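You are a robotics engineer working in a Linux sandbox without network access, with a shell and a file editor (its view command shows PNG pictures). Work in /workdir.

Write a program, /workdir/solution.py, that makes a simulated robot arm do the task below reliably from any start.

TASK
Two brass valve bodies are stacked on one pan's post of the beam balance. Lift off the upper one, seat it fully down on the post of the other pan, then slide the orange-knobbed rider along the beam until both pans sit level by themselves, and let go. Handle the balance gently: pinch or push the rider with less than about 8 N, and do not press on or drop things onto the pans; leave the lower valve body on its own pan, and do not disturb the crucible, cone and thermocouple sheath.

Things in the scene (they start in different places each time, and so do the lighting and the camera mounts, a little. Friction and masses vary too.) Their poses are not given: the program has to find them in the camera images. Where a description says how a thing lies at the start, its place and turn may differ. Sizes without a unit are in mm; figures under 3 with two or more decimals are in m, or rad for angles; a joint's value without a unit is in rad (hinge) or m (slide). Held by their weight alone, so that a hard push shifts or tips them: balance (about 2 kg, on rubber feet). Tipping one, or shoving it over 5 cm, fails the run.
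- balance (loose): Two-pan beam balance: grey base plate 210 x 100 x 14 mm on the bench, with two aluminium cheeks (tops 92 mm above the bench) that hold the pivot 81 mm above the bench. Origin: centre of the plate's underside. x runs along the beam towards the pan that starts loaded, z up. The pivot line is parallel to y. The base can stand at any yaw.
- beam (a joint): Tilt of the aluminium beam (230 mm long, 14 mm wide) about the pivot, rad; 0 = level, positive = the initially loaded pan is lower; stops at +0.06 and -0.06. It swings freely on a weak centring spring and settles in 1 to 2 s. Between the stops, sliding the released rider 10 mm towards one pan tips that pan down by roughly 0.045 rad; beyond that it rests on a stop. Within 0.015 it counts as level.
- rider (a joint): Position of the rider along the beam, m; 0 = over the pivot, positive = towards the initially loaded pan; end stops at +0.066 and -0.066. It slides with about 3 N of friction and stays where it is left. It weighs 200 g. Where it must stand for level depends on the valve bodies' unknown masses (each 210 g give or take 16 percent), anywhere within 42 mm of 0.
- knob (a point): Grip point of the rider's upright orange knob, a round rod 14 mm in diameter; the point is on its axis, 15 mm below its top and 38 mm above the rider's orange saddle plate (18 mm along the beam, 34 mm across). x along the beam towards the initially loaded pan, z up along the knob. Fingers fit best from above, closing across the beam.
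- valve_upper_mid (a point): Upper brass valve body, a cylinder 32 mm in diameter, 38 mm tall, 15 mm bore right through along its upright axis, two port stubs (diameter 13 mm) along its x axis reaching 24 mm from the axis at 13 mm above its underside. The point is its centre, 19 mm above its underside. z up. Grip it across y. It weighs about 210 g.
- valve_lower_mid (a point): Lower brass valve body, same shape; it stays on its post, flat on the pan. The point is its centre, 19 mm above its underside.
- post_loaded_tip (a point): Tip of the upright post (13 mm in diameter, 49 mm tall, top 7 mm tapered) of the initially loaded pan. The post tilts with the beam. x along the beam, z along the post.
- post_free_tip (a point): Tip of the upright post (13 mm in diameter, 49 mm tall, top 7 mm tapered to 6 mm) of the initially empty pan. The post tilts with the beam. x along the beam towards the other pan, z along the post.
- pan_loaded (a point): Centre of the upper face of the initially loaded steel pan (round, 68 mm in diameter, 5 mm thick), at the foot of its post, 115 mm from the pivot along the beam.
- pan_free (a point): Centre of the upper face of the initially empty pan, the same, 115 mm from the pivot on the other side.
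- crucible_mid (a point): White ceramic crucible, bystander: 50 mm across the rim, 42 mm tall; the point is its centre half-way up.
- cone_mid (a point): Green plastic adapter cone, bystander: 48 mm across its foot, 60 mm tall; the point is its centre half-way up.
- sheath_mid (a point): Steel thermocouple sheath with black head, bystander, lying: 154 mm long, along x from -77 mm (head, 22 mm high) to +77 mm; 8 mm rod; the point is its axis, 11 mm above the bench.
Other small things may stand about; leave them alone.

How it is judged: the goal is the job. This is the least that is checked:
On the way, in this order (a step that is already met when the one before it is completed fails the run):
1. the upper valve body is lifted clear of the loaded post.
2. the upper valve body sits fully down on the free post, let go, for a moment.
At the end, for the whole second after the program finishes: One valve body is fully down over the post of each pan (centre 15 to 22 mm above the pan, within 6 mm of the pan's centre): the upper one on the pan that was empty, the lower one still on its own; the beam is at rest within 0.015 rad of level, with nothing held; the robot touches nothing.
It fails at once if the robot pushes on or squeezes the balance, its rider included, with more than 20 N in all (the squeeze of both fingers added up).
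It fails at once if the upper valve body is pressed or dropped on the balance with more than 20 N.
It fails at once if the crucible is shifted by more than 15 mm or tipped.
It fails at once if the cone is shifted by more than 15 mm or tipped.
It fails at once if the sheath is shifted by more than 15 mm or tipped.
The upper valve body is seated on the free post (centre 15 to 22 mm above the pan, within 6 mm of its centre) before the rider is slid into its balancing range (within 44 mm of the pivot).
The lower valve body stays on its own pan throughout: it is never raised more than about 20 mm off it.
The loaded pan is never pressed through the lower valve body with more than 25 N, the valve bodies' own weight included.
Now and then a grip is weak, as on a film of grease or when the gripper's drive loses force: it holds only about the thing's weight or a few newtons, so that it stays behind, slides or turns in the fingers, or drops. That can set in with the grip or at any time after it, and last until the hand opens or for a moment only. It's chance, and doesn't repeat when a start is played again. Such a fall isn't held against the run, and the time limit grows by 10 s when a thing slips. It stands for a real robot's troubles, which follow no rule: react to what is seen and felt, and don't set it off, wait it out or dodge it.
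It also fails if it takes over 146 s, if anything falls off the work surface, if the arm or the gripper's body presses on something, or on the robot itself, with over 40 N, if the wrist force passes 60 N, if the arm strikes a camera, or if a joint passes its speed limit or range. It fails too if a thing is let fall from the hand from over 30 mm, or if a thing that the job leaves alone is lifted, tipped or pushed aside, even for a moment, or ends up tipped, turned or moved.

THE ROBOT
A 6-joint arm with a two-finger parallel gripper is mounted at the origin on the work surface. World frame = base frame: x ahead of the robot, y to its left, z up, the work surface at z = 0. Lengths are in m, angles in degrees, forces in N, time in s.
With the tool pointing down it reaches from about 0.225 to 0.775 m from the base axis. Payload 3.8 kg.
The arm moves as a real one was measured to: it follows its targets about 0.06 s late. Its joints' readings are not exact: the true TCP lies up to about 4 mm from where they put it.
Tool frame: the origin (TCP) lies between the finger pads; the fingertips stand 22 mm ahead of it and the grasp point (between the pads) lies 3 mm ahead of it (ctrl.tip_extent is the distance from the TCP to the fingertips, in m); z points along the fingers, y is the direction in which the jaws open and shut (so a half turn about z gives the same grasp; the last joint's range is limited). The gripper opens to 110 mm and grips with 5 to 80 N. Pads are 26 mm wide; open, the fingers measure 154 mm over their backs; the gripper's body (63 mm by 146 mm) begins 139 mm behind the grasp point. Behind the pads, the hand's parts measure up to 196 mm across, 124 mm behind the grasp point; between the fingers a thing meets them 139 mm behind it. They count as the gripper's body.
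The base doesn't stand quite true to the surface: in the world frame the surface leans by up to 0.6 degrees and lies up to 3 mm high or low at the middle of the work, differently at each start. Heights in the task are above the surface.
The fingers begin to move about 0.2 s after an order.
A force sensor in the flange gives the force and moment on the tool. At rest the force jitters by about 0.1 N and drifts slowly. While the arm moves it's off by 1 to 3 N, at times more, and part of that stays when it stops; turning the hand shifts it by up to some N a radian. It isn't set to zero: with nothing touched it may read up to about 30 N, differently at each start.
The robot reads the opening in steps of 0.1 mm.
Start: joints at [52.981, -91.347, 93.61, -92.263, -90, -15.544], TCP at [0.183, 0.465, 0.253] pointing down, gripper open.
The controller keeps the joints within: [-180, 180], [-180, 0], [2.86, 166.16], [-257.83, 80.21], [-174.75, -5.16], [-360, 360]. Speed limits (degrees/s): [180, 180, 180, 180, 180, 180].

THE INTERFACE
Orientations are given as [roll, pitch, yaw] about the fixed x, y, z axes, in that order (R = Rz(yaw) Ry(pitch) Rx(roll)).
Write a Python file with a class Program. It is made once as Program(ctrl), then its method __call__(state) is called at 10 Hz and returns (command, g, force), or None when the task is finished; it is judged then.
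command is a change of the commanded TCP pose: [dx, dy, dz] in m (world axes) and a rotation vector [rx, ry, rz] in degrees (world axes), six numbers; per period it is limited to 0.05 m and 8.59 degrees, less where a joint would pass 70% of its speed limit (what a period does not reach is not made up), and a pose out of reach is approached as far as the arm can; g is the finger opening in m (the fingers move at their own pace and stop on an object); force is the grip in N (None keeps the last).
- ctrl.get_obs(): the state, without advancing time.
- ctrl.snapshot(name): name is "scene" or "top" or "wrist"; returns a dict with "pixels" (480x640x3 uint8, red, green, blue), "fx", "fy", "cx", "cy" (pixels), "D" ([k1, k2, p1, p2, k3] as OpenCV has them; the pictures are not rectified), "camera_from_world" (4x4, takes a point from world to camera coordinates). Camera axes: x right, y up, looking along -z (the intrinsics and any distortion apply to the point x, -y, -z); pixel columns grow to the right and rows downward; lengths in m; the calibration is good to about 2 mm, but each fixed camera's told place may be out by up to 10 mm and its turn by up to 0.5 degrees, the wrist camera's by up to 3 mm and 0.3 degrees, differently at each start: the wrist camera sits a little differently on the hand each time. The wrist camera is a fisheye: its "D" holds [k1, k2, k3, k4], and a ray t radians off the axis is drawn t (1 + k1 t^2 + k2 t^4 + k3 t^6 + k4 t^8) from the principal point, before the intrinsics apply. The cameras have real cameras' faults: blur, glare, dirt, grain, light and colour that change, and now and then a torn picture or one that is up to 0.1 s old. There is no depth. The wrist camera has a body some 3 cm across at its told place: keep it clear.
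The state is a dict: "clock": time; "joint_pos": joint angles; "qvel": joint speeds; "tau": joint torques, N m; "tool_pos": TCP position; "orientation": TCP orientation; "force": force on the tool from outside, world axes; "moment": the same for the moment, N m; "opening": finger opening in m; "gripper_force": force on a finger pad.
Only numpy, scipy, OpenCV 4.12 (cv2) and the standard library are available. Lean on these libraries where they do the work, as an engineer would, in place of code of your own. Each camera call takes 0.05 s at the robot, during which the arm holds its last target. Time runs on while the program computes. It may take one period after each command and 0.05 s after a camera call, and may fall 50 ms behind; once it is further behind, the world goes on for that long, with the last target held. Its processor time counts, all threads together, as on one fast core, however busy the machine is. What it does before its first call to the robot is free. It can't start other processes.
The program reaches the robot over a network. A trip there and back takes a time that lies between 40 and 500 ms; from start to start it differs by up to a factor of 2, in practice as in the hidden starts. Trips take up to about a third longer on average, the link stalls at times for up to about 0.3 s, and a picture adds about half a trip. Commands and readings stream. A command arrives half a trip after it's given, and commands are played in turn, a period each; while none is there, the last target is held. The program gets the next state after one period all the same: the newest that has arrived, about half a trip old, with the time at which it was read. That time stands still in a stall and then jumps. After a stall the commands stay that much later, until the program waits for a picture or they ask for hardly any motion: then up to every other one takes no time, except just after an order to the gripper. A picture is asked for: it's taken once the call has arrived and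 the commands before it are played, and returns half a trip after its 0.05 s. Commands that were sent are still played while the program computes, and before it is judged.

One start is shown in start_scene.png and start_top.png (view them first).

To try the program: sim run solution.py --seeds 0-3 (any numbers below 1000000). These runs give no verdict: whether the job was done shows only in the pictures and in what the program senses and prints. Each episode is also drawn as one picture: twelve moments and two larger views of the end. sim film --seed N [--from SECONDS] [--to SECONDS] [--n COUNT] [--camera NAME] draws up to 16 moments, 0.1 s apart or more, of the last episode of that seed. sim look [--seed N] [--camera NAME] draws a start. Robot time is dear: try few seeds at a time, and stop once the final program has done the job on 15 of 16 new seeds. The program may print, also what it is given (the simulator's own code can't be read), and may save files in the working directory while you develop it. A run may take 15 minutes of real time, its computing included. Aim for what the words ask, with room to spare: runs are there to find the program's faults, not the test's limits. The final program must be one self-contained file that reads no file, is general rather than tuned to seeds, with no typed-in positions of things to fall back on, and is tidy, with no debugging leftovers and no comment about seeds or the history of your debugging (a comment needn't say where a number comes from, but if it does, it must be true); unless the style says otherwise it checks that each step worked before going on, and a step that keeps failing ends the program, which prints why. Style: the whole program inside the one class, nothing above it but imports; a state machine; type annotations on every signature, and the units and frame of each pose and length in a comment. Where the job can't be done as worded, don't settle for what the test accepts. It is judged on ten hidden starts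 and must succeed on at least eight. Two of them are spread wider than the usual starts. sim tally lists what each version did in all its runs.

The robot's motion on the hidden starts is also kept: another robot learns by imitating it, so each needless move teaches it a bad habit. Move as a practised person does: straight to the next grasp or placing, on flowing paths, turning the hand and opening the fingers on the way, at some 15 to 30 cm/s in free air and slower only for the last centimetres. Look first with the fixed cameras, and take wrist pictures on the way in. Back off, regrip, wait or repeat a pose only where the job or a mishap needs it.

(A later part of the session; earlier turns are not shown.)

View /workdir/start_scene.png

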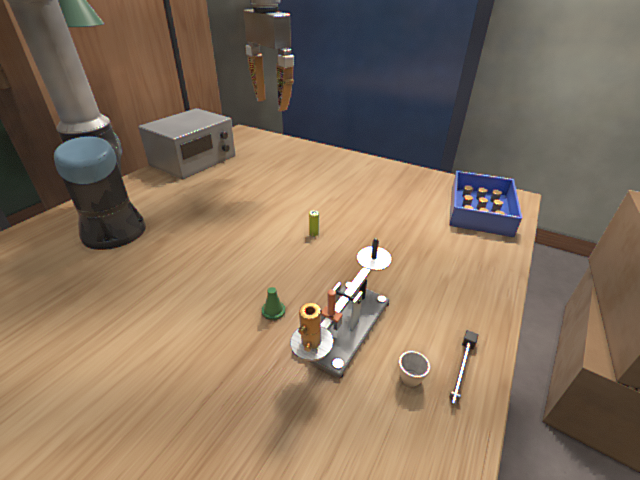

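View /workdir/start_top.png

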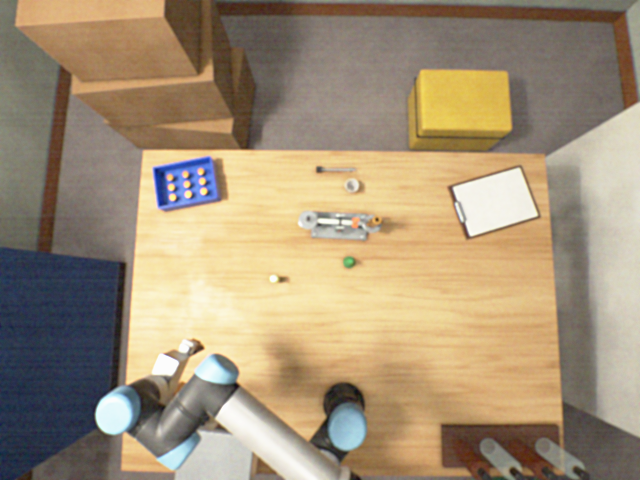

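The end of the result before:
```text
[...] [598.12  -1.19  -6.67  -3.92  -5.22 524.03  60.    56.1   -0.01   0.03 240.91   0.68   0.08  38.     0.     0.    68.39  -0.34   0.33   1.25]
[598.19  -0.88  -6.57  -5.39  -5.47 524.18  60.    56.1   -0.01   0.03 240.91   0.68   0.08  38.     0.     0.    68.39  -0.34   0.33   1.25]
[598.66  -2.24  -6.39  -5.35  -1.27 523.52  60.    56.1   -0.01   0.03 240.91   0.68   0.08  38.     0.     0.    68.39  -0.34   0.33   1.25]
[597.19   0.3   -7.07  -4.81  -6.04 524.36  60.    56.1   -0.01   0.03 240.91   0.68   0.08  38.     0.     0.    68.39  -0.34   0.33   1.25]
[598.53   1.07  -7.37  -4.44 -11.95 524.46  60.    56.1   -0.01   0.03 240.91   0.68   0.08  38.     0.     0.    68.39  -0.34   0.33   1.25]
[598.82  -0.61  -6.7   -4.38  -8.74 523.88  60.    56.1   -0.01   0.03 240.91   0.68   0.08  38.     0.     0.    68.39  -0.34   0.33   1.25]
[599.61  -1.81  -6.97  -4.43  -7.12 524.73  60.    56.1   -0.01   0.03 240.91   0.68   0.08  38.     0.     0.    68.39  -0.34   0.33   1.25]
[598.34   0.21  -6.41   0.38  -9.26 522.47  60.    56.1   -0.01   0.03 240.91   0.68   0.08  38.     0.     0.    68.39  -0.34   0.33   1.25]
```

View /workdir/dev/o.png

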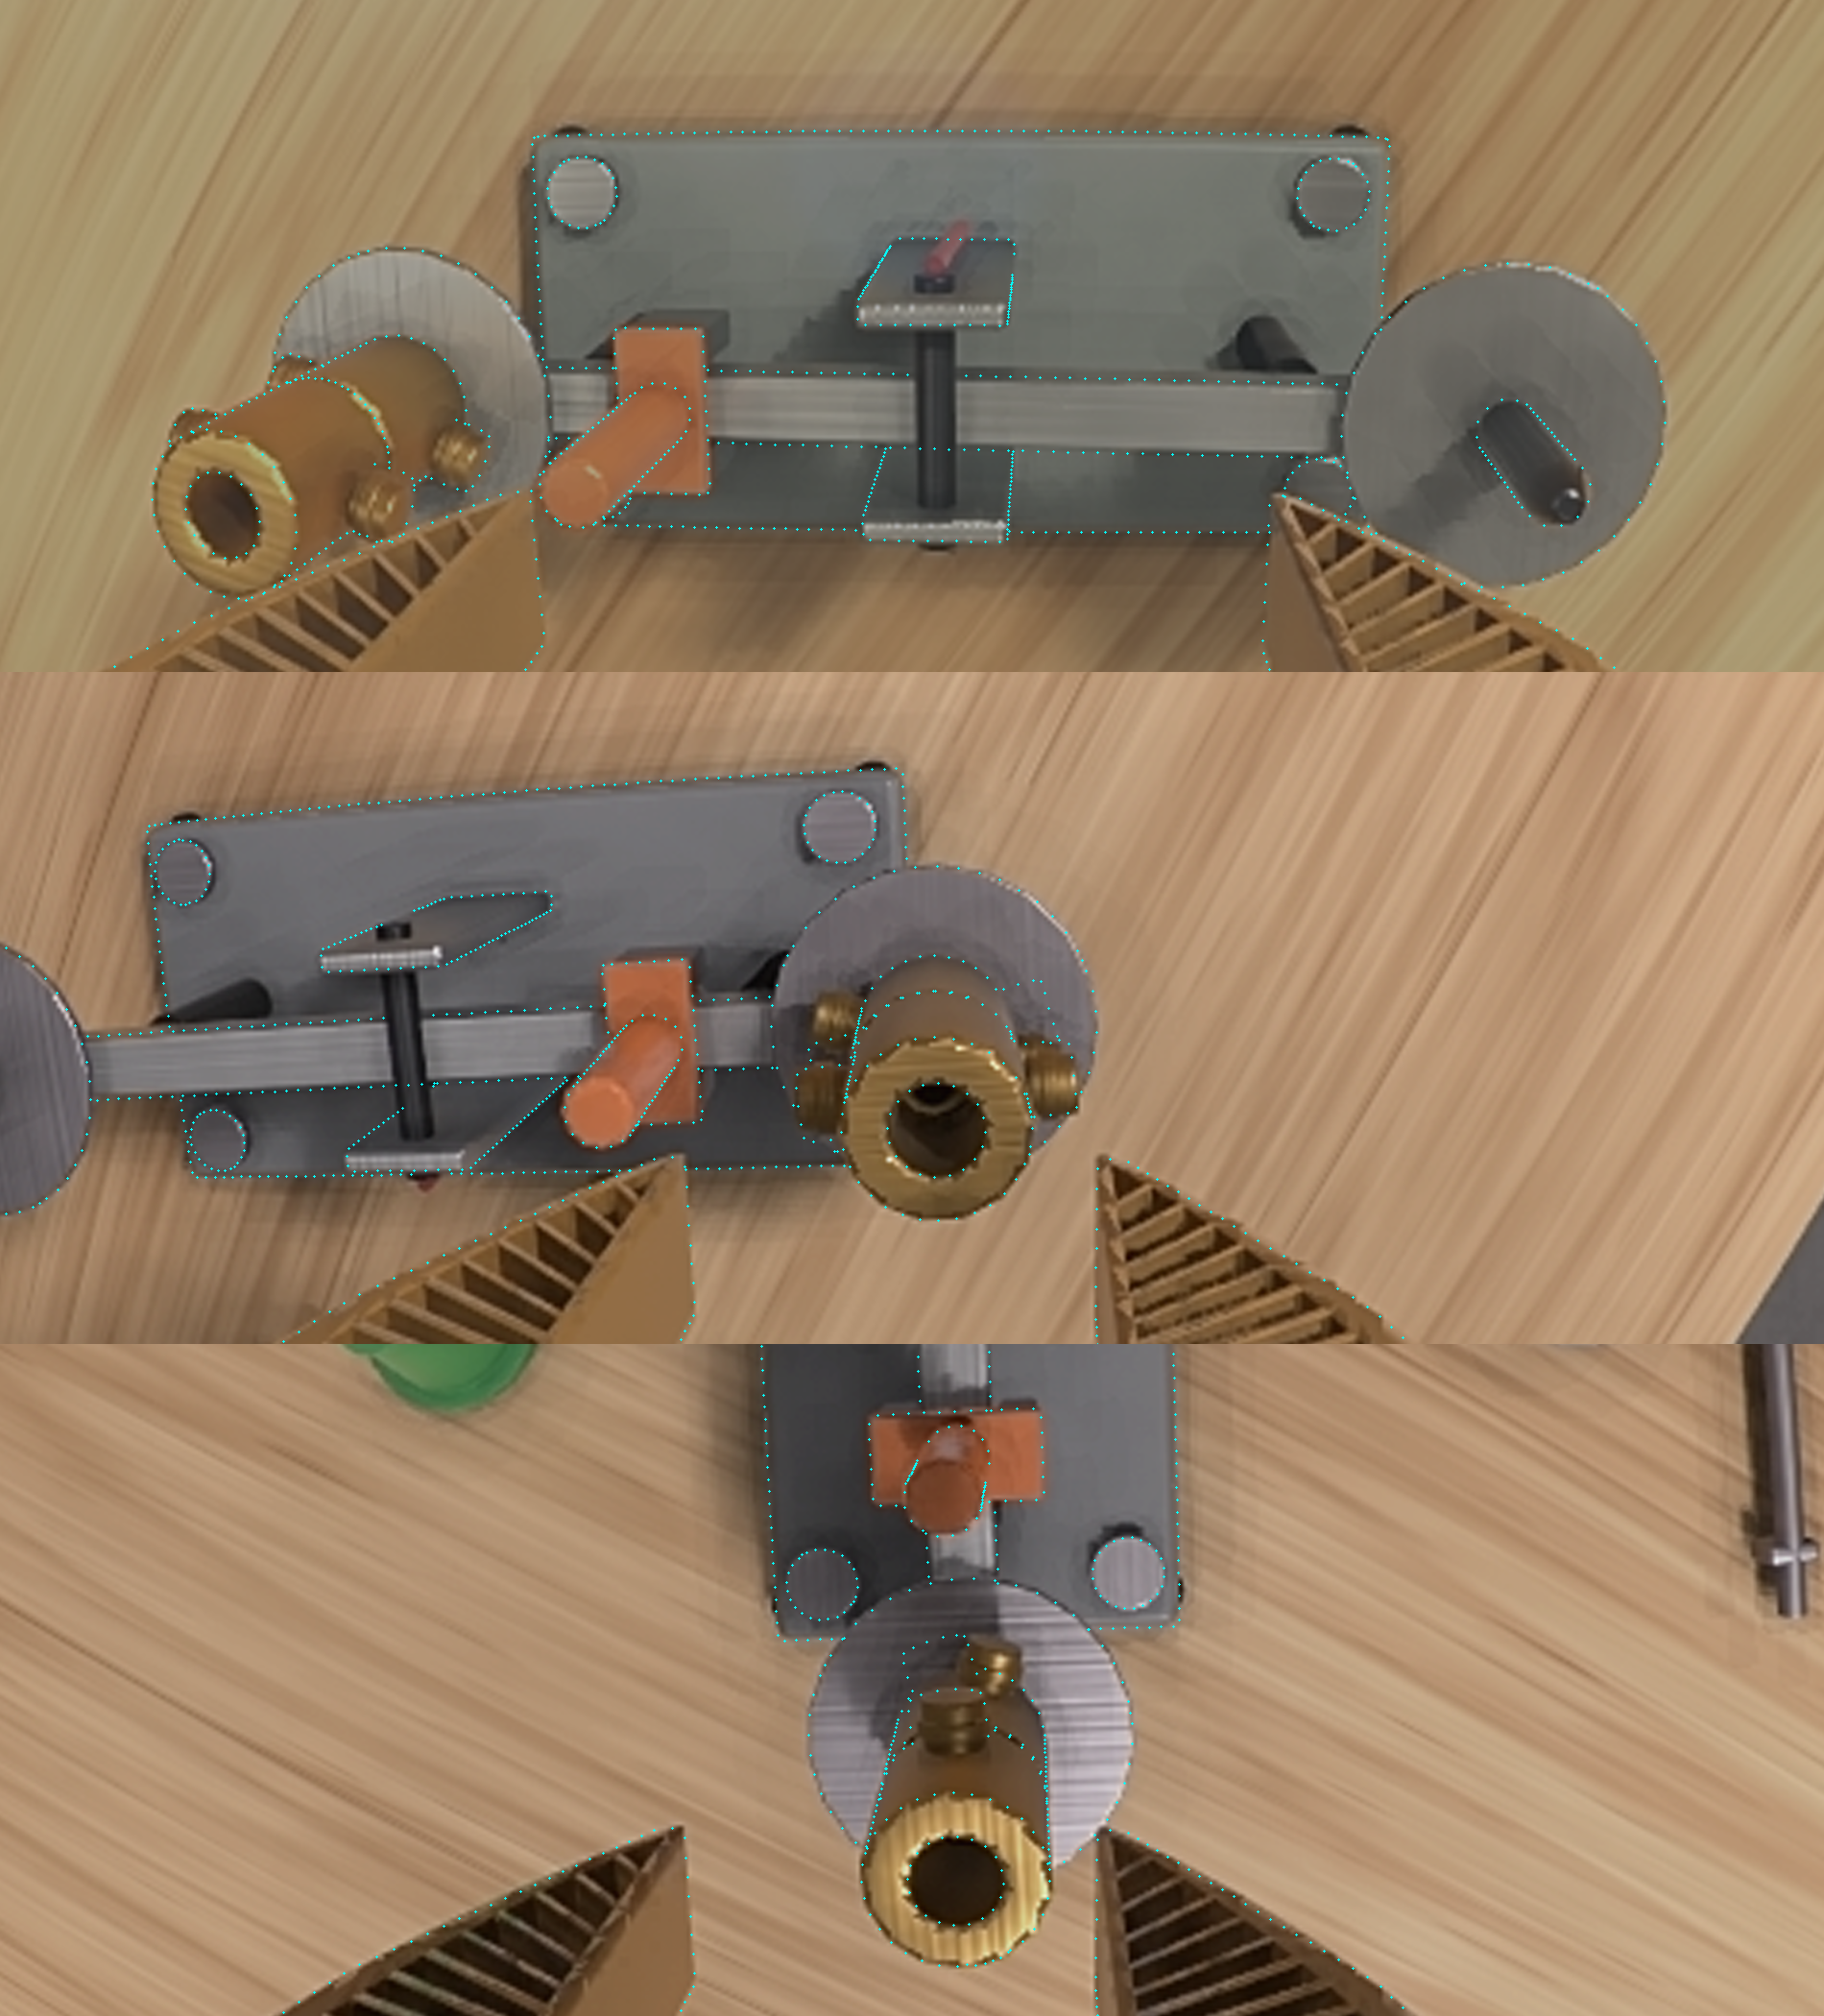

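```bash
cd /workdir; cat > solution.py <<'E'
from collections.abc import Generator, Iterable
from typing import Any

import cv2
import numpy as np
from scipy.ndimage import median_filter
from scipy.spatial import ConvexHull
from scipy.spatial.transform import Rotation


class Program:
    """Moves the upper valve body to the free post, then levels the balance with its rider.

    Units are m, rad, N and s unless stated. A pose is a 4x4 matrix, in the world frame unless
    stated. Frames:
      base          centre of the plate's underside, x towards the initially loaded pan, z up
      beam          at the pivot, tilting with the beam
      loaded, free  centre of a pan's upper face, axes as the beam
      rider         the beam frame, moved along x to the rider
      lower, upper  centre of a valve body's underside, x along its stubs, z along its bore
      tool          the TCP, z along the fingers; hand is the same with z pointing back
    """

    Command = tuple[np.ndarray, float, float]  # pose step (m, deg; world axes), opening m, grip N
    Steps = Generator[Command, None, Any]
    Scene = dict[str, float]                   # the estimated quantities, see __init__
    View = dict[str, Any]                      # a wrist picture with its edge maps and poses

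    PERIOD = 0.1          # s
    PIVOT_Z = 0.081       # m, base frame
    STOP = 0.06           # rad, the beam's tilt on a stop
    PAN_X = 0.115         # m, beam frame
    PAN_Z = 0.0067        # m, beam frame
    POST_H = 0.049        # m above the pan
    VALVE_H = 0.038       # m
    KNOB_TOP = 0.0618     # m, rider frame
    KNOB_R = 0.007        # m
    TILT_PER_M = 4.5      # rad of beam tilt per m of rider travel
    RIDER_RANGE = 0.042   # m, the level position lies within this of the pivot

    TIP_Z = 0.007         # m, fingertips in the frame of the valve body they hold
    PUSH_Z = 0.042        # m, fingertips in the rider frame when pushing the knob
    WIDE = 0.070          # m, opening around a valve body
    CAGE = 0.034          # m, opening around the knob, which leaves the beam free to swing
    LIGHT_GRIP = 8.0      # N, while the valve body is on a post
    CARRY_GRIP = 20.0     # N
    FAST = 0.28           # m/s in free air
    TURN = 1.35           # rad/s
    LEVEL = 0.007         # rad, the tilt accepted as level

    BASE = ("x", "y", "z", "roll", "pitch", "yaw")
    UPPER = ("ux", "uy", "uz", "uroll", "upitch", "uyaw")
    BALANCE = ("base", "beam", "loaded", "free", "rider", "lower")
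    FINGERS = ("left", "right")

    def __init__(self, ctrl: Any) -> None:
        self.ctrl = ctrl
        self.solids = self._build_model()
        # BASE: the balance in the world frame; tilt, rider: its joints; lx, ly, lyaw: the lower
        # valve body on its pan; UPPER: the upper one in the frame named by self.holder;
        # mx, my, mz: the wrist camera's offset from its told place, tool frame.
        names = self.BASE + self.UPPER + ("tilt", "rider", "lx", "ly", "lyaw", "mx", "my", "mz")
        self.scene = dict.fromkeys(names, 0.0) | {"tilt": self.STOP, "uz": self.VALVE_H}
        self.holder = "loaded"
        self.obs: dict[str, Any] = {}
        self.pose = np.eye(4)                  # commanded TCP pose
        self.mount: np.ndarray | None = None   # told wrist camera pose, tool frame
        self.opening, self.grip = 0.11, self.LIGHT_GRIP
        self.tries: dict[str, int] = {}
        self.machine = self._run()

    def __call__(self, state: dict[str, Any]) -> Command | None:
        self.obs = state
        return next(self.machine, None)

    # ------------------------------------------------------------------ state machine

    def _run(self) -> Steps:
        """Each state yields commands and returns the name of the next state."""
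        states = {  # name: (method, how often it may be entered)
            "locate": (self._locate, 3), "approach": (self._approach, 6),
            "grasp": (self._grasp, 5), "carry": (self._carry, 5), "aim": (self._aim, 10),
            "seat": (self._seat, 5), "inspect": (self._inspect, 5), "push": (self._push, 9),
            "read": (self._read, 12), "leave": (self._leave, 1),
        }
        self.pose = self._frame(*self.obs["tool_pos"], *np.radians(self.obs["orientation"]))
        name = "locate"
        while name in states:
            method, limit = states[name]
            self.tries[name] = self.tries.get(name, 0) + 1
            if self.tries[name] > limit:
                name = f"stopped: step '{name}' did not work in {limit} tries"
            else:
                name = yield from method()
        print(name)

    def _locate(self) -> Steps:
        """Find the balance roughly in the fixed cameras."""
        score, x, y, yaw = self._search_balance([self.ctrl.snapshot(n) for n in ("top", "scene")])
        if score < 1.5:
            yield from self._hold(0.2)
            return "locate"
        self.scene.update(x=x, y=y, yaw=yaw, rider=0.056)
        return "approach"

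    def _approach(self) -> Steps:
        """Go over the stack and measure it with the wrist camera."""
        self.opening = self.WIDE
        stack = self._frames(self.scene)["loaded"] @ self._frame(z=self.VALVE_H)
        yield from self._glide([(self._reach(stack, self.VALVE_H + 0.035), self.FAST, 0.0)])
        view = yield from self._look()
        self._fit_mount(view)
        bodies = self.BALANCE + ("upper",)
        q = self._scan(self.scene, view, bodies,
                       {"x": (0.021, 0.003), "y": (0.021, 0.003), "yaw": (0.09, 0.03)})
        rough = dict(zip(self.BASE, (0.01, 0.01, 0.005, 0.006, 0.006, 0.05)))
        q, _ = self._fit(q, view, bodies, rough, (6, 5, 4, 3))
        q = self._scan(q, view, ("rider",), {"rider": (0.014, 0.001)})
        q = self._scan_stubs(q, view)
        q, seen = self._fit(q, view, bodies + ("stubs",), rough | {
            "rider": 0.005, "lx": 0.001, "ly": 0.001, "ux": 0.001, "uy": 0.001, "uyaw": 0.1})
        if min(seen["base"], seen["upper"]) < 0.35:
            return "approach"
        self.scene = q
        return "grasp"

    def _grasp(self) -> Steps:
        """Close on the upper valve body, across its stubs."""
        valve = self._frames(self.scene)["upper"]
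        yield from self._glide([(self._reach(valve, self.TIP_Z), 0.12, 0.0)])
        yield from self._close()
        if not self._holding():
            return "stopped: nothing between the fingers"
        self._hand_over("hand")
        return "carry"

    def _carry(self) -> Steps:
        """Lift the valve body off its post and take it over the free one."""
        self.grip = self.CARRY_GRIP
        lifted = self.pose @ self._frame(z=-0.055)
        over = self._place(self.POST_H + 0.025)
        kept = yield from self._glide([(lifted, 0.15, 0.0), (over, self.FAST, 0.3)], self._holding)
        return "aim" if kept else "stopped: lost"

    def _aim(self) -> Steps:
        """Measure the held valve body and the free pan in the same picture."""
        self.grip = self.LIGHT_GRIP
        view = yield from self._look()
        if not self._holding():
            return "stopped: lost"
        q, seen = self._refit_balance(self.scene, view, {})
        q, held = self._fit(q, view, ("upper", "stubs"), {
            "ux": 0.001, "uy": 0.0005, "uz": 0.0005, "upitch": 0.01, "uyaw": 0.1})
        if seen["free"] < 0.35 or held["upper"] < 0.35:
            return "aim"
        self.scene = q
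        return "seat"

    def _seat(self) -> Steps:
        """Lower the valve body over the post until the pan just yields, and let go."""
        zero = self.obs["force"]

        def is_light() -> bool:
            return bool(np.linalg.norm(self.obs["force"] - zero) < 7.0)

        legs = [(self._place(self.POST_H + 0.003), 0.08, 0.0), (self._place(-0.001), 0.04, 0.25)]
        if not (yield from self._glide(legs, is_light)):
            yield from self._glide([(self._place(self.POST_H + 0.025), 0.1, 0.0)])
            return "aim"
        self.opening = 0.05
        yield from self._hold(0.4)
        self._hand_over("free")
        self.scene.update(ux=0.0, uy=0.0, uz=0.0, uroll=0.0, upitch=0.0)
        return "inspect"

    def _inspect(self) -> Steps:
        """Go over the knob, jaws along the beam, and check from there that the body is seated."""
        f = self._frames(self.scene)
        knob = f["base"] @ self._frame(self._knob_x(), 0.0, self.PIVOT_Z, yaw=np.pi / 2)
        over = self._reach(knob, self.KNOB_TOP + 0.02)
        clear = self.pose.copy()
        clear[2, 3] = over[2, 3]
        yield from self._glide([(clear, 0.15, 0.0), (over, self.FAST, 0.35)],
                               openings={1.0: self.CAGE})
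        view = yield from self._look()
        q, seen = self._refit_balance(self.scene, view, {"rider": 0.002})
        q, valve = self._fit(q, view, ("upper",), {"ux": 0.001, "uy": 0.001, "uz": 0.003})
        if min(seen["base"], seen["rider"], valve["upper"]) < 0.35 or q["uz"] > 0.003:
            return "inspect"
        self.scene = q | {"uz": 0.0}
        self.target = 0.0
        return "push"

    def _push(self) -> Steps:
        """Push the knob to self.target with one finger pad, then stand clear of it.

        The push first tips the beam onto a stop; the finger follows that arc, so that the rider
        ends at a known place whatever the friction.
        """
        rider, tilt = self.scene["rider"], self.scene["tilt"]
        side = np.sign(self.target - rider)
        slack = side * (self.CAGE / 2 - self.KNOB_R)
        legs = [(self._at_knob(rider, tilt, 0.7 * slack), 0.1, 0.0),
                (self._at_knob(rider, side * self.STOP, slack), 0.04, 0.15),
                (self._at_knob(self.target, side * self.STOP, slack), 0.05, 0.15),
                (self._at_knob(self.target, 0.0, 0.0), 0.04, 0.0)]
        yield from self._glide(legs)
        self.scene.update(rider=self.target, tilt=0.0)
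        yield from self._hold(0.3)
        return "read"

    def _read(self) -> Steps:
        """Measure the tilt once the beam is still, and work out where the rider belongs."""
        tilts = []
        for _ in range(8):
            view = yield from self._look()
            q = self._scan(self.scene, view, ("loaded", "free", "lower", "upper"),
                           {"tilt": (0.12, 0.01)})
            q = self._scan(q, view, ("rider",), {"rider": (0.01, 0.001)})
            q, seen = self._refit_balance(q, view, {"tilt": 0.05, "rider": 0.005})
            self.scene = q
            tilts.append(q["tilt"])
            if len(tilts) > 2 and np.ptp(tilts[-3:]) < 0.002:
                break
        tilt = tilts[-1]
        if abs(tilt) < self.LEVEL:
            return "leave"
        step = tilt / self.TILT_PER_M
        if abs(tilt) > self.STOP - 0.005:
            step *= 1.8
        self.target = np.clip(q["rider"] - step, -self.RIDER_RANGE, self.RIDER_RANGE)
        return "push"

    def _leave(self) -> Steps:
        """Rise clear of the knob."""
        yield from self._glide([(self.pose @ self._frame(z=-0.05), 0.15, 0.0)])
        return "done: the beam is level"

    # ------------------------------------------------------------------ hand poses

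    @staticmethod
    def _frame(x: float = 0.0, y: float = 0.0, z: float = 0.0,
               roll: float = 0.0, pitch: float = 0.0, yaw: float = 0.0) -> np.ndarray:
        pose = np.eye(4)
        pose[:3, 3] = x, y, z
        if roll or pitch or yaw:
            pose[:3, :3] = Rotation.from_euler("xyz", [roll, pitch, yaw]).as_matrix()
        return pose

    def _reach(self, frame: np.ndarray, height: float) -> np.ndarray:
        """TCP pose pointing down frame's z, tips at height (m) in it, jaws along its y."""
        pose = frame @ self._frame(z=height + self.ctrl.tip_extent, roll=np.pi)
        return pose if pose[:3, 0] @ self.pose[:3, 0] > 0 else pose @ self._frame(yaw=np.pi)

    def _place(self, height: float) -> np.ndarray:
        """TCP pose that puts the held body's underside at height (m) on the free post's axis."""
        f = self._frames(self.scene)
        turn = f["free"][:3, :3].T @ f["upper"][:3, 0]
        goal = f["free"] @ self._frame(z=height, yaw=np.arctan2(turn[1], turn[0]))
        return goal @ np.linalg.inv(f["upper"]) @ self.pose

    def _knob_x(self) -> float:
        return self.scene["rider"] + self.PUSH_Z * self.scene["tilt"]

    def _at_knob(self, rider: float, tilt: float, ahead: float) -> np.ndarray:
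        """TCP pose with the tips at the knob's push height, ahead (m, base x) of its axis."""
        x = rider + self.PUSH_Z * tilt + ahead
        spot = self._frame(x, 0.0, self.PIVOT_Z - rider * tilt, yaw=np.pi / 2)
        return self._reach(self._frames(self.scene)["base"] @ spot, self.PUSH_Z)

    def _hand_over(self, holder: str) -> None:
        """Express the upper valve body's pose in the frame of what now holds it."""
        f = self._frames(self.scene)
        pose = np.linalg.inv(f[holder]) @ f["upper"]
        if pose[0, 0] < 0:
            pose = pose @ self._frame(yaw=np.pi)
        angles = Rotation.from_matrix(pose[:3, :3]).as_euler("xyz")
        self.scene.update(zip(self.UPPER, [*pose[:3, 3], *angles]))
        self.holder = holder

    # ------------------------------------------------------------------ motion

    def _hold(self, seconds: float) -> Steps:
        for _ in range(round(seconds / self.PERIOD)):
            yield np.zeros(6), self.opening, self.grip

    def _glide(self, legs: list[tuple[np.ndarray, float, float]], guard: Any = None,
               openings: dict[float, float] | None = None) -> Steps:
        """Move through legs of (TCP pose, top speed m/s, overlap with the leg before in s).

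        The legs' smooth speed profiles add up, which rounds the corners. openings maps times (s)
        to finger openings (m). Returns False as soon as guard() does.
        """
        steps, start, end = np.zeros((0, 6)), self.pose, 0
        for goal, speed, overlap in legs:
            shift = goal[:3, 3] - start[:3, 3]
            turn = Rotation.from_matrix(goal[:3, :3] @ start[:3, :3].T).as_rotvec()
            cruise = max(np.linalg.norm(shift) / speed, np.linalg.norm(turn) / self.TURN)
            ramp = np.clip(cruise, 0.15, 0.5)
            count = int(np.ceil(max(cruise + ramp, 2 * ramp) / self.PERIOD))
            times = (np.arange(count) + 0.5) * self.PERIOD
            pace = np.sin(np.minimum(np.minimum(times, times[::-1]) / ramp, 1) * np.pi / 2) ** 2
            first = max(end - round(overlap / self.PERIOD), 0)
            end = first + count
            steps = np.pad(steps, ((0, max(end - len(steps), 0)), (0, 0)))
            steps[first:end] += np.outer(pace / pace.sum(), np.r_[shift, turn])
            start = goal
        for index, step in enumerate(steps):
            if guard and not guard():
                return False
            for time, opening in (openings or {}).items():
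                if index * self.PERIOD >= time:
                    self.opening = opening
            self.pose = self.pose.copy()
            self.pose[:3, 3] += step[:3]
            self.pose[:3, :3] = Rotation.from_rotvec(step[3:]).as_matrix() @ self.pose[:3, :3]
            yield np.r_[step[:3], np.degrees(step[3:])], self.opening, self.grip
        return True

    def _close(self) -> Steps:
        """Close the fingers and wait until they have stopped."""
        wide, self.opening, self.grip = self.opening, 0.0, self.LIGHT_GRIP
        for _ in range(30):
            before = self.obs
            yield from self._hold(self.PERIOD)
            gap = self.obs["opening"]
            is_fresh = self.obs["clock"] > before["clock"]
            if is_fresh and gap < wide - 0.005 and abs(gap - before["opening"]) < 0.0005:
                return

    def _holding(self) -> bool:
        return self.obs["opening"] > 0.027

    # ------------------------------------------------------------------ fixed cameras

    @staticmethod
    def _project_fixed(shot: dict[str, Any], points: np.ndarray) -> np.ndarray:
        """Pixels of world points (m, any leading shape) in a fixed camera's picture."""
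        pose = shot["camera_from_world"]
        local = (points @ pose[:3, :3].T + pose[:3, 3]) * [1, -1, -1]
        xy = local[..., :2] / np.maximum(local[..., 2:], 0.05)
        r2 = np.minimum((xy ** 2).sum(-1, keepdims=True), 2.0)
        xy = xy * (1 + shot["D"][0] * r2 + shot["D"][1] * r2 ** 2)
        return (xy * [shot["fx"], shot["fy"]] + [shot["cx"], shot["cy"]]).astype(np.float32)

    @staticmethod
    def _colour_cues(pixels: np.ndarray) -> np.ndarray:
        """Maps (0..1) of how grey, how orange and how brassy a pixel is against the bench."""
        red, green, blue = cv2.split(np.log(cv2.GaussianBlur(np.float32(pixels), (0, 0), 1) + 8))
        hues = cv2.merge([blue - red, red - green, green - blue])
        bench = median_filter(cv2.resize(hues, (40, 30), interpolation=cv2.INTER_AREA), (9, 9, 1))
        bench = cv2.resize(bench, pixels.shape[1::-1])
        scale = np.full_like(bench, 0.25)
        scale[..., 0] = np.maximum(-0.6 * bench[..., 0], 0.1)
        return np.clip((hues - bench) / scale, 0, 1)

    def _search_balance(self, shots: list[dict[str, Any]]) -> tuple[float, float, float, float]:
        """Best (score, world x m, world y m, yaw rad) of a colour template of the balance."""
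        cell, rim = 0.005, 42  # m; cells of margin around the searched area
        xs, ys = np.arange(0.0, 1.0, cell), np.arange(-0.65, 0.65, cell)
        ground = np.stack(np.meshgrid(xs, ys, [0.0], indexing="ij"), -1)[:, :, 0]
        along, turns = np.linspace(-0.09, 0.09, 7), np.arange(6) * np.pi / 3
        template = [  # colour cue, height m, points (m, base frame), weight
            (0, 0.014, [(x, y) for x in along for y in (-0.038, 0, 0.038)], 1.0),
            (0, 0.014, [(x, y) for x in along for y in (-0.085, 0.085)]
             + [(x, y) for x in (-0.19, 0.19) for y in (-0.04, 0, 0.04)], -1.0),
            (0, 0.095, [(0.022 * np.cos(a) - self.PAN_X, 0.022 * np.sin(a)) for a in turns], 0.5),
            (1, 0.115, [(0.058, 0)], 0.5),
            (2, 0.140, [(0.118, 0)], 0.5),
        ]
        cues = [self._colour_cues(shot["pixels"]) for shot in shots]
        layers = []
        for cue, height, points, weight in template:
            layer = np.zeros(ground.shape[:2], np.float32)
            for shot, maps in zip(shots, cues):
                pixels = self._project_fixed(shot, ground + [0, 0, height])
                flat = cv2.remap(maps[..., cue], pixels, None, cv2.INTER_LINEAR)
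                layer += cv2.dilate(flat, None) if len(points) == 1 else flat
            layers.append((cv2.GaussianBlur(layer, (0, 0), 1.2) * weight / len(points), points))
        found = []
        for yaw in np.radians(np.arange(0, 360, 4)):
            turn = self._frame(yaw=yaw)[:2, :2]
            score = np.zeros((len(xs) - 2 * rim, len(ys) - 2 * rim), np.float32)
            for layer, points in layers:
                for i, j in np.rint(points @ turn.T / cell).astype(int) + rim:
                    score += layer[i:i + score.shape[0], j:j + score.shape[1]]
            i, j = np.unravel_index(score.argmax(), score.shape)
            found.append((float(score[i, j]), xs[i + rim], ys[j + rim], yaw))
        return max(found)

    # ------------------------------------------------------------------ edge model

    @staticmethod
    def _solid(body: str, corners: np.ndarray, weight: float = 1.0,
               rimmed: bool = False) -> dict[str, Any]:
        """Convex solid (m, body frame): its face planes and points along its edges.

        Edges count where they form the outline; with rimmed, those of the top face always do.
        A solid of weight 0 only hides others.
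        """
        hull, rows = ConvexHull(corners), []
        for i, (triangle, neighbours) in enumerate(zip(hull.simplices, hull.neighbors)):
            for k, j in enumerate(neighbours):
                normals = hull.equations[[i, j], :3]
                if j > i and normals[0] @ normals[1] < 0.9999:
                    a, b = corners[np.delete(triangle, k)]
                    length = np.linalg.norm(b - a)
                    count = max(1, round(length / 0.003))
                    rows += [[a + (b - a) * (n + 0.5) / count, (b - a) / length, *normals]
                             for n in range(count)]
        edges = np.array(rows)  # point, direction and the two faces' normals
        return {"body": body, "weight": weight, "edges": edges,
                "planes": np.unique(hull.equations.round(7), axis=0),
                "always": rimmed & (edges[:, 2:, 2].max(1) > 0.999)}

    def _build_model(self) -> list[dict[str, Any]]:
        """The balance, valve bodies and fingers as they appear in pictures (m, body frames)."""
        def box(xs: Iterable[float], ys: Iterable[float], zs: Iterable[float]) -> np.ndarray:
            return np.array([(x, y, z) for x in xs for y in ys for z in zs])

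        def rod(rings: list[tuple[float, float]], sides: int) -> np.ndarray:
            grow = 2 / (1 + np.cos(np.pi / sides))
            return np.array([(grow * radius * np.cos(a), grow * radius * np.sin(a), z)
                             for radius, z in rings for a in np.arange(sides) * 2 * np.pi / sides])

        solid = self._solid
        axle = rod([(0.004, -0.028), (0.004, 0.028)], 8)[:, [0, 2, 1]] + [0, 0, 0.084]
        screw = rod([(0.0087, 0.0195), (0.0087, 0.0205)], 12)
        stubs = rod([(0.0065, -0.024), (0.0065, 0.024)], 12)[:, [2, 1, 0]] + [0, 0, 0.013]
        finger = np.array([(x, y, z) for x in (-0.0122, 0.0122) for y, z in (
            (0, 0.022), (0.0037, 0.022), (0.029, -0.035), (0.0398, -0.085), (0, -0.098))])
        model = [
            solid("base", box((-0.105, 0.105), (-0.05, 0.05), (0.0066, 0.0128))),
            solid("base", axle, 0.0),
            solid("beam", box((-0.115, 0.115), (-0.007, 0.007), (-0.0003, 0.0048))),
            solid("rider", box((-0.009, 0.009), (-0.017, 0.017), (0.0058, 0.0088))),
            solid("rider", rod([(0.0066, 0.0088), (0.0066, self.KNOB_TOP)], 16)),
            solid("stubs", stubs, 0.5),
        ]
        for side, pan, valve, jaw in ((1, "loaded", "lower", "left"), (-1, "free", "upper", "right")):
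            model += [
                solid("base", box((-0.0145, 0.0145), (side * 0.0197, side * 0.0245),
                                  (0.014, 0.092)), 0.5),
                solid("base", screw + [side * 0.09, 0.037, 0], 0.5),
                solid("base", screw + [side * 0.09, -0.037, 0], 0.5),
                solid(pan, rod([(0.0338, -0.001), (0.0338, 0)], 48)),
                solid(pan, rod([(0.0065, 0), (0.0065, 0.041), (0.003, 0.048)], 12)),
                solid(valve, rod([(0.0155, 0), (0.0155, self.VALVE_H)], 32), rimmed=True),
                solid(valve, rod([(0.0079, 0.03), (0.0079, self.VALVE_H)], 20), rimmed=True),
                solid(jaw, finger * [1, side, 1]),
                solid(jaw, box((-0.017, 0.017), (side * 0.017, side * 0.052), (-0.13, -0.085)), 0.0),
            ]
        return model

    def _frames(self, q: Scene, view: View | None = None) -> dict[str, np.ndarray]:
        """World poses of all bodies, with the hand as in view or else as commanded."""
        frame = self._frame
        tool = view["tool"] if view else self.pose
        base = frame(*[q[name] for name in self.BASE])
        beam = base @ frame(z=self.PIVOT_Z, pitch=q["tilt"])
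        f = {"world": np.eye(4), "base": base, "beam": beam, "rider": beam @ frame(q["rider"]),
             "loaded": beam @ frame(self.PAN_X, 0, self.PAN_Z),
             "free": beam @ frame(-self.PAN_X, 0, self.PAN_Z), "hand": tool * [1, -1, -1, 1]}
        f["lower"] = f["loaded"] @ frame(q["lx"], q["ly"])
        f["upper"] = f["stubs"] = f[self.holder] @ frame(*[q[name] for name in self.UPPER])
        if view:
            f["left"] = tool @ frame(y=view["opening"] / 2)
            f["right"] = tool @ frame(y=-view["opening"] / 2)
            f["camera"] = tool @ frame(q["mx"], q["my"], q["mz"]) @ self.mount
        return f

    def _draw(self, q: Scene, view: View, parts: dict[str, np.ndarray]) -> np.ndarray:
        """Fisheye pixels of points given per body (m, body frames), in the order of parts."""
        f = self._frames(q, view)
        from_world = np.linalg.inv(f["camera"])
        poses = [from_world @ f[body] for body in parts]
        local = np.vstack([p @ t[:3, :3].T + t[:3, 3] for p, t in zip(parts.values(), poses)])
        if not len(local):
            return np.zeros((0, 2))
        lens = np.array([[view["fx"], 0, view["cx"]], [0, view["fy"], view["cy"]], [0, 0, 1]])
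        return cv2.fisheye.distortPoints((local[:, :2] / local[:, 2:] * [-1, 1])[None],
                                         lens, view["D"])[0]

    def _outline(self, q: Scene, view: View, bodies: Iterable[str]) -> dict[str, Any]:
        """The bodies' visible edge points: parts (m, body frames), pixels, normals, weights."""
        f = self._frames(q, view)
        eye = f["camera"][:, 3]
        into = {body: np.linalg.inv(pose) for body, pose in f.items()}
        found: dict[str, list[np.ndarray]] = {body: [] for body in bodies}
        for solid in self.solids:
            if solid["weight"] and solid["body"] in found:
                edges = solid["edges"]
                sight = (into[solid["body"]] @ eye)[:3] - edges[:, 0]
                facing = np.einsum("nij,nj->ni", edges[:, 2:], sight)
                edges = edges[(facing.prod(1) < 0) | solid["always"]]
                found[solid["body"]].append(
                    np.c_[edges[:, 0], edges[:, 1], np.full(len(edges), solid["weight"])])
        rows = {body: np.vstack(found[body]) for body in found}
        world = np.vstack([r[:, :3] @ f[b][:3, :3].T + f[b][:3, 3] for b, r in rows.items()])
        pixels = self._draw(q, view, {b: r[:, :3] for b, r in rows.items()})
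        along = self._draw(q, view, {b: r[:, :3] + 0.001 * r[:, 3:6] for b, r in rows.items()})
        along -= pixels
        length = np.linalg.norm(along, axis=1)
        keep = (pixels > 8).all(1) & (pixels < [632, 440]).all(1) & (length > 0.2)
        for solid in self.solids:  # clip each line of sight against the slightly shrunk solid
            planes = solid["planes"] @ into[solid["body"]] + [0, 0, 0, 0.0003]
            near, far = planes @ eye, world[keep] @ planes[:, :3].T + planes[:, 3]
            cross = near / (near - far + 1e-15)
            keep[keep] = (np.where(far < near, cross, 0).max(1, initial=0)
                          > np.where(far < near, 1, cross).min(1, initial=1))
        owner = np.concatenate([[body] * len(r) for body, r in rows.items()])
        return {"parts": {b: r[keep[owner == b], :3] for b, r in rows.items()},
                "body": owner[keep], "pixels": pixels[keep],
                "normals": along[keep, ::-1] * [1, -1] / length[keep, None],
                "weights": np.vstack(list(rows.values()))[keep, 6]}

    def _jacobian(self, q: Scene, view: View, outline: dict[str, Any],
                  names: Iterable[str]) -> np.ndarray:
        """Pixel motion of the outline per unit of each named quantity."""
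        moved = [self._draw(q | {name: q[name] + 1e-5}, view, outline["parts"]) for name in names]
        return (np.stack(moved, -1) - outline["pixels"][..., None]) / 1e-5

    # ------------------------------------------------------------------ wrist camera

    def _look(self) -> Steps:
        """Take a wrist picture at rest, with its colour gradients (structure tensor)."""
        yield from self._hold(self.PERIOD)
        shot = self.ctrl.snapshot("wrist")
        self.obs = self.ctrl.get_obs()
        camera = np.linalg.inv(shot["camera_from_world"])
        if self.mount is None:
            tool = self._frame(*self.obs["tool_pos"], *np.radians(self.obs["orientation"]))
            self.mount = np.linalg.inv(tool) @ camera
        image = cv2.GaussianBlur(np.float32(shot["pixels"]), (0, 0), 0.7)
        image *= 0.25 / max(np.median(image[::8, ::8]), 1.0)
        lab = cv2.cvtColor(image, cv2.COLOR_RGB2Lab) * np.float32([2, 4, 4])
        gx, gy = (cv2.Sobel(lab, -1, a, 1 - a, scale=1 / 8) for a in (1, 0))
        tensor = cv2.merge([cv2.transform(g, np.ones((1, 3))) for g in (gx * gx, gx * gy, gy * gy)])
        return shot | {"tool": camera @ np.linalg.inv(self.mount), "opening": self.obs["opening"],
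                       "sharp": tensor, "soft": cv2.GaussianBlur(tensor, (0, 0), 1.0)}

    @staticmethod
    def _contrast(tensor: np.ndarray, pixels: np.ndarray, normals: np.ndarray) -> np.ndarray:
        """Colour gradient along each point's normal, at pixels[point, trial]."""
        picked = cv2.remap(tensor, np.float32(pixels), None, cv2.INTER_LINEAR)
        x, y = np.float32(normals.T)
        return np.sqrt(np.abs(np.einsum("ntk,kn->nt", picked, [x * x, 2 * x * y, y * y])))

    def _scan(self, q: Scene, view: View, bodies: Iterable[str],
              grid: dict[str, tuple[float, float]]) -> Scene:
        """Best match on a grid around q; grid gives each quantity's (half range, step)."""
        outline = self._outline(q, view, bodies)
        if not len(outline["pixels"]):
            return q
        axes = [np.arange(-round(half / step), round(half / step) + 1) * step
                for half, step in grid.values()]
        trials = np.reshape(np.meshgrid(*axes), (len(grid), -1))
        moves = (self._jacobian(q, view, outline, grid) @ trials).transpose(0, 2, 1)
        contrast = self._contrast(view["soft"], outline["pixels"][:, None] + moves,
                                  outline["normals"])
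        best = trials[:, (outline["weights"] @ (contrast / (contrast + 4))).argmax()]
        return q | {name: q[name] + change for name, change in zip(grid, best)}

    def _support(self, q: Scene, view: View, bodies: Iterable[str]) -> float:
        """Mean edge contrast (0..1) under the bodies' outline."""
        outline = self._outline(q, view, bodies)
        if not len(outline["pixels"]):
            return 0.0
        contrast = self._contrast(view["soft"], outline["pixels"][:, None], outline["normals"])
        return float((contrast / (contrast + 4)).sum() / (len(contrast) + 5))

    def _scan_stubs(self, q: Scene, view: View) -> Scene:
        trials = [q | {"uyaw": yaw} for yaw in np.arange(-0.7, 0.71, 0.07)]
        return max(trials, key=lambda trial: self._support(trial, view, ("stubs",)))

    def _fit(self, prior: Scene, view: View, bodies: Iterable[str], spread: dict[str, float],
             radii: Iterable[float] = (4, 3, 2, 2)) -> tuple[Scene, dict[str, float]]:
        """Pull the outline onto the picture's edges, searching within radii (pixels) in turn.

        spread holds the standard deviations of the fitted quantities about prior. Also returns,
        per body, the share of its outline that lies on an edge.
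        """
        q, sigma = prior, np.array(list(spread.values()))
        for radius in radii:
            outline = self._outline(q, view, bodies)
            normals = outline["normals"]
            if not len(normals):
                return prior, dict.fromkeys(bodies, 0.0)
            offsets = np.arange(-radius, radius + 0.01, 0.125)
            trials = outline["pixels"][:, None] + offsets[:, None] * normals[:, None]
            profile = cv2.GaussianBlur(self._contrast(view["sharp"], trials, normals), (17, 1), 3)
            inner, offsets = profile[:, 1:-1], offsets[1:-1]
            peaks = inner * (inner > profile[:, :-2]) * (inner >= profile[:, 2:])
            best = (peaks * np.exp(-(offsets / radius) ** 2)).argmax(1)
            contrast = peaks[np.arange(len(best)), best]
            gaps, trust = offsets[best], contrast ** 2 / (contrast ** 2 + 9)
            slopes = np.einsum("ni,nik->nk", normals, self._jacobian(q, view, outline, spread))
            slopes *= sigma
            pull = np.array([prior[name] - q[name] for name in spread]) / sigma
            change = np.zeros(len(sigma))
            for _ in range(8):  # reweighted least squares with a Cauchy loss
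                misses = (gaps - slopes @ change) / (radius / 4)
                weighted = slopes.T * (2 * trust * outline["weights"] / (1 + misses ** 2))
                change = np.linalg.solve(weighted @ slopes + np.eye(len(sigma)),
                                         weighted @ gaps + pull)
            q = q | {name: q[name] + step for name, step in zip(spread, change * sigma)}
        hits = trust * (np.abs(gaps - slopes @ change) < 1)
        return q, {body: float(hits[outline["body"] == body].sum()
                               / ((outline["body"] == body).sum() + 3)) for body in bodies}

    def _fit_mount(self, view: View) -> None:
        """Find where the wrist camera really sits from the fingers' outline."""
        q = self._scan(self.scene | {"mx": 0.0, "my": 0.0, "mz": 0.0}, view, self.FINGERS,
                       {"mx": (0.004, 0.0005), "my": (0.004, 0.0005), "mz": (0.003, 0.0015)})
        self.scene, _ = self._fit(q, view, self.FINGERS, dict.fromkeys(("mx", "my", "mz"), 0.002))

    def _refit_balance(self, q: Scene, view: View,
                       extra: dict[str, float]) -> tuple[Scene, dict[str, float]]:
        """Update the balance's pose, which seems to shift a little as the arm moves."""
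        bodies = self.BALANCE + (("upper",) if self.holder in ("loaded", "free") else ())
        q = self._scan(q, view, bodies, {"x": (0.005, 0.001), "y": (0.005, 0.001)})
        spread = dict(zip(self.BASE, (0.003, 0.003, 0.001, 0.004, 0.004, 0.004)))
        return self._fit(q, view, bodies, spread | extra)
E
cat > dev/tail.py <<'E'

import pickle as _pk, time as _tm
_Base=Program
class Program(_Base):
    def __init__(s,ctrl):
        s.log=dict(obs=[],shots=[],fits=[],ev=[]); s.fn='/workdir/data/r_%d.pkl'%(_tm.time()*1000)
        class C:
            tip_extent=ctrl.tip_extent
            def get_obs(_): return ctrl.get_obs()
            def snapshot(_,n):
                r=ctrl.snapshot(n); s.log['shots'].append((n,r)); return r
        super().__init__(C()); s.prev={}; s.txt=[]
    def say(s,*a):
        s.txt.append(' '.join(map(str,a)))
    def _fit(s,prior,view,bodies,spread,*a):
        q,g=super()._fit(prior,view,bodies,spread,*a)
        s.log['fits'].append(dict(shot=len(s.log['shots'])-1,prior=dict(prior),q=dict(q),holder=s.holder,tool=view['tool'],opening=view['opening'],mount=s.mount,state=s.cur(),bodies=bodies,g=g))
        s.say('   %.1f'%s.obs['clock'],' '.join('%s=%.1f'%(k,q[k]*1000) for k in spread),'|',' '.join('%s %.2f'%(k[:3],v) for k,v in g.items()))
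        return q,g
    def cur(s): return getattr(s,'_cur','')
    def __getattribute__(s,n):
        v=object.__getattribute__(s,n)
        if n[1:] in STATES and n[0]=='_':
            def w():
                s._cur=n[1:]; s.say('%.1f'%s.obs['clock'],n[1:].upper(),'op %.1f gf %.1f'%(s.obs['opening']*1000,s.obs['gripper_force']), 'target %.1f'%(s.target*1000) if n=='_push' else '')
                r=yield from v()
                s.res=r
                return r
            return w
        return v
    def __call__(s,st):
        try: r=super().__call__(st)
        except Exception:
            import traceback; s.say(traceback.format_exc()); r=None; s.res='EXC'
        s.log['obs'].append((s.cur(),st,s.pose.copy(),r))
        if r is None:
            s.say('END',s.res,'%.1f'%st['clock']); s.log['txt']=s.txt
            _pk.dump(s.log,open(s.fn,'wb')); print(s.fn[9:], ' '.join(t.split()[1].lower() for t in s.txt[:-1] if t[0].isdigit()), '| tilt %.4f'%s.scene['tilt'], s.res if s.res=='EXC' else '')
        return r
STATES='locate approach grasp carry aim seat inspect push read leave find pick withdraw survey fetch raise upend'.split()
E
cat > dev/run.sh <<'E'
#!/bin/bash
cd /workdir; cat solution.py ${2:-/dev/null} dev/tail.py > dev/dbg.py; sim run dev/dbg.py --seeds $1 | grep -v drawn
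E
cat > dev/txt.py <<'E'
import pickle,glob,sys
fs=sorted(glob.glob('/workdir/data/r_*'))
for f in ([f for a in sys.argv[1:] for f in fs if a in f] if len(sys.argv[1])>3 else fs[-int(sys.argv[1]):]):
    print('==',f);print('\n'.join(pickle.load(open(f,'rb'))['txt']))
E
chmod +x dev/run.sh; dev/run.sh 2-3; python3 dev/txt.py 2
```

```text
seed 2: ran (34.64 s, 0.54 s of it while the program computed)
  peaks (forces smoothed over 0.04 s; joint_speed as a share of its limit): {'wrist_N': 4.66, 'joint_speed': 0.35}
  printed:
    done: the beam is level
    data/r_1799217793403.pkl locate approach grasp carry aim seat inspect push read push read push read leave | tilt 0.0053 
seed 3: ran (28.35 s, 0.32 s of it while the program computed)
  peaks (forces smoothed over 0.04 s; joint_speed as a share of its limit): {'wrist_N': 4.78, 'joint_speed': 0.46}
  printed:
    done: the beam is level
    data/r_1799217793403.pkl locate approach grasp carry aim seat inspect push read leave | tilt -0.0041 
2 run
== /workdir/data/r_1799217793403.pkl
0.0 LOCATE op 110.6 gf 0.0 
0.0 APPROACH op 110.6 gf 0.0 
   4.5 mx=-3.0 my=0.7 mz=-1.9 | lef 0.66 rig 0.54
   4.5 x=584.0 y=-63.4 z=-4.7 roll=-3.8 pitch=2.9 yaw=3763.5 | bas 0.69 bea 0.57 loa 0.79 fre 0.00 rid 0.78 low 0.55 upp 0.68
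   4.5 x=584.0 y=-63.5 z=-4.8 roll=-2.5 pitch=2.0 yaw=3763.2 rider=55.8 lx=0.6 ly=0.1 ux=0.6 uy=0.2 uyaw=-271.5 | bas 0.70 bea 0.57 loa 0.79 fre 0.00 rid 0.80 low 0.64 upp 0.70 stu 0.48
4.5 GRASP op 70.0 gf 0.0 
6.7 CARRY op 29.9 gf 8.0 
8.6 AIM op 28.8 gf 20.0 
   9.3 x=586.0 y=-65.0 z=-4.7 roll=0.2 pitch=-0.6 yaw=3762.3 | bas 0.45 bea 0.00 loa 0.00 fre 0.70 rid 0.00 low 0.00
   9.3 ux=-0.0 uy=0.5 uz=-29.3 upitch=-10.2 uyaw=3.9 | upp 0.48 stu 0.40
9.3 SEAT op 29.9 gf 8.0 
12.0 INSPECT op 29.9 gf 8.0 
   14.8 x=583.7 y=-64.0 z=-5.0 roll=-2.9 pitch=-2.4 yaw=3764.7 rider=56.1 | bas 0.58 bea 0.17 loa 0.78 fre 0.70 rid 0.55 low 0.54 upp 0.56
   14.8 ux=-0.3 uy=-0.1 uz=-1.6 | upp 0.60
14.8 PUSH op 34.0 gf 0.0 target 0.0
18.8 READ op 34.0 gf 0.0 
   19.6 x=584.1 y=-64.3 z=-4.8 roll=-4.1 pitch=-0.7 yaw=3766.2 tilt=-63.5 rider=2.1 | bas 0.56 bea 0.02 loa 0.80 fre 0.72 rid 0.66 low 0.69 upp 0.48
   20.2 x=584.1 y=-64.3 z=-4.8 roll=-4.3 pitch=-0.3 yaw=3766.5 tilt=-63.6 rider=2.1 | bas 0.56 bea 0.03 loa 0.80 fre 0.71 rid 0.66 low 0.68 upp 0.49
   20.9 x=584.2 y=-64.3 z=-4.8 roll=-3.9 pitch=0.0 yaw=3766.2 tilt=-63.9 rider=2.1 | bas 0.55 bea 0.02 loa 0.81 fre 0.72 rid 0.66 low 0.68 upp 0.48
20.9 PUSH op 34.0 gf 0.0 target 27.6
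23.7 READ op 34.0 gf 0.0 
   24.4 x=584.0 y=-63.9 z=-5.0 roll=-4.0 pitch=-2.4 yaw=3766.3 tilt=47.8 rider=26.3 | bas 0.56 bea 0.03 loa 0.76 fre 0.67 rid 0.65 low 0.70 upp 0.43
   25.1 x=584.0 y=-63.8 z=-5.1 roll=-3.9 pitch=-2.2 yaw=3766.4 tilt=44.6 rider=26.3 | bas 0.57 bea 0.03 loa 0.76 fre 0.67 rid 0.66 low 0.71 upp 0.45
   25.7 x=584.0 y=-63.9 z=-5.1 roll=-3.5 pitch=-2.3 yaw=3766.3 tilt=42.7 rider=26.3 | bas 0.57 bea 0.03 loa 0.76 fre 0.70 rid 0.69 low 0.73 upp 0.45
   26.4 x=584.0 y=-63.9 z=-4.9 roll=-3.2 pitch=-2.7 yaw=3766.3 tilt=43.6 rider=26.3 | bas 0.56 bea 0.03 loa 0.78 fre 0.63 rid 0.68 low 0.72 upp 0.49
26.4 PUSH op 34.0 gf 0.0 target 16.6
28.3 READ op 34.0 gf 0.0 
   29.0 x=584.1 y=-64.2 z=-5.0 roll=-3.8 pitch=-1.4 yaw=3766.2 tilt=-13.7 rider=18.3 | bas 0.50 bea 0.03 loa 0.79 fre 0.74 rid 0.67 low 0.68 upp 0.48
   29.6 x=584.1 y=-64.1 z=-5.0 roll=-3.3 pitch=-1.5 yaw=3765.5 tilt=-1.6 rider=18.3 | bas 0.51 bea 0.03 loa 0.78 fre 0.72 rid 0.65 low 0.69 upp 0.45
   30.2 x=584.1 y=-64.1 z=-5.0 roll=-3.1 pitch=-1.1 yaw=3765.2 tilt=2.6 rider=18.3 | bas 0.51 bea 0.03 loa 0.78 fre 0.72 rid 0.67 low 0.67 upp 0.46
   31.0 x=584.1 y=-64.1 z=-5.1 roll=-3.0 pitch=-0.5 yaw=3765.0 tilt=4.3 rider=18.2 | bas 0.51 bea 0.02 loa 0.78 fre 0.73 rid 0.63 low 0.68 upp 0.48
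   31.6 x=584.1 y=-64.1 z=-5.0 roll=-3.1 pitch=-0.8 yaw=3765.2 tilt=5.3 rider=18.2 | bas 0.50 bea 0.03 loa 0.75 fre 0.72 rid 0.65 low 0.67 upp 0.47
   32.3 x=584.1 y=-64.1 z=-5.1 roll=-3.1 pitch=-0.4 yaw=3765.0 tilt=5.3 rider=18.2 | bas 0.50 bea 0.03 loa 0.76 fre 0.75 rid 0.64 low 0.66 upp 0.44
32.3 LEAVE op 34.0 gf 0.0 
END done: the beam is level 33.0
```

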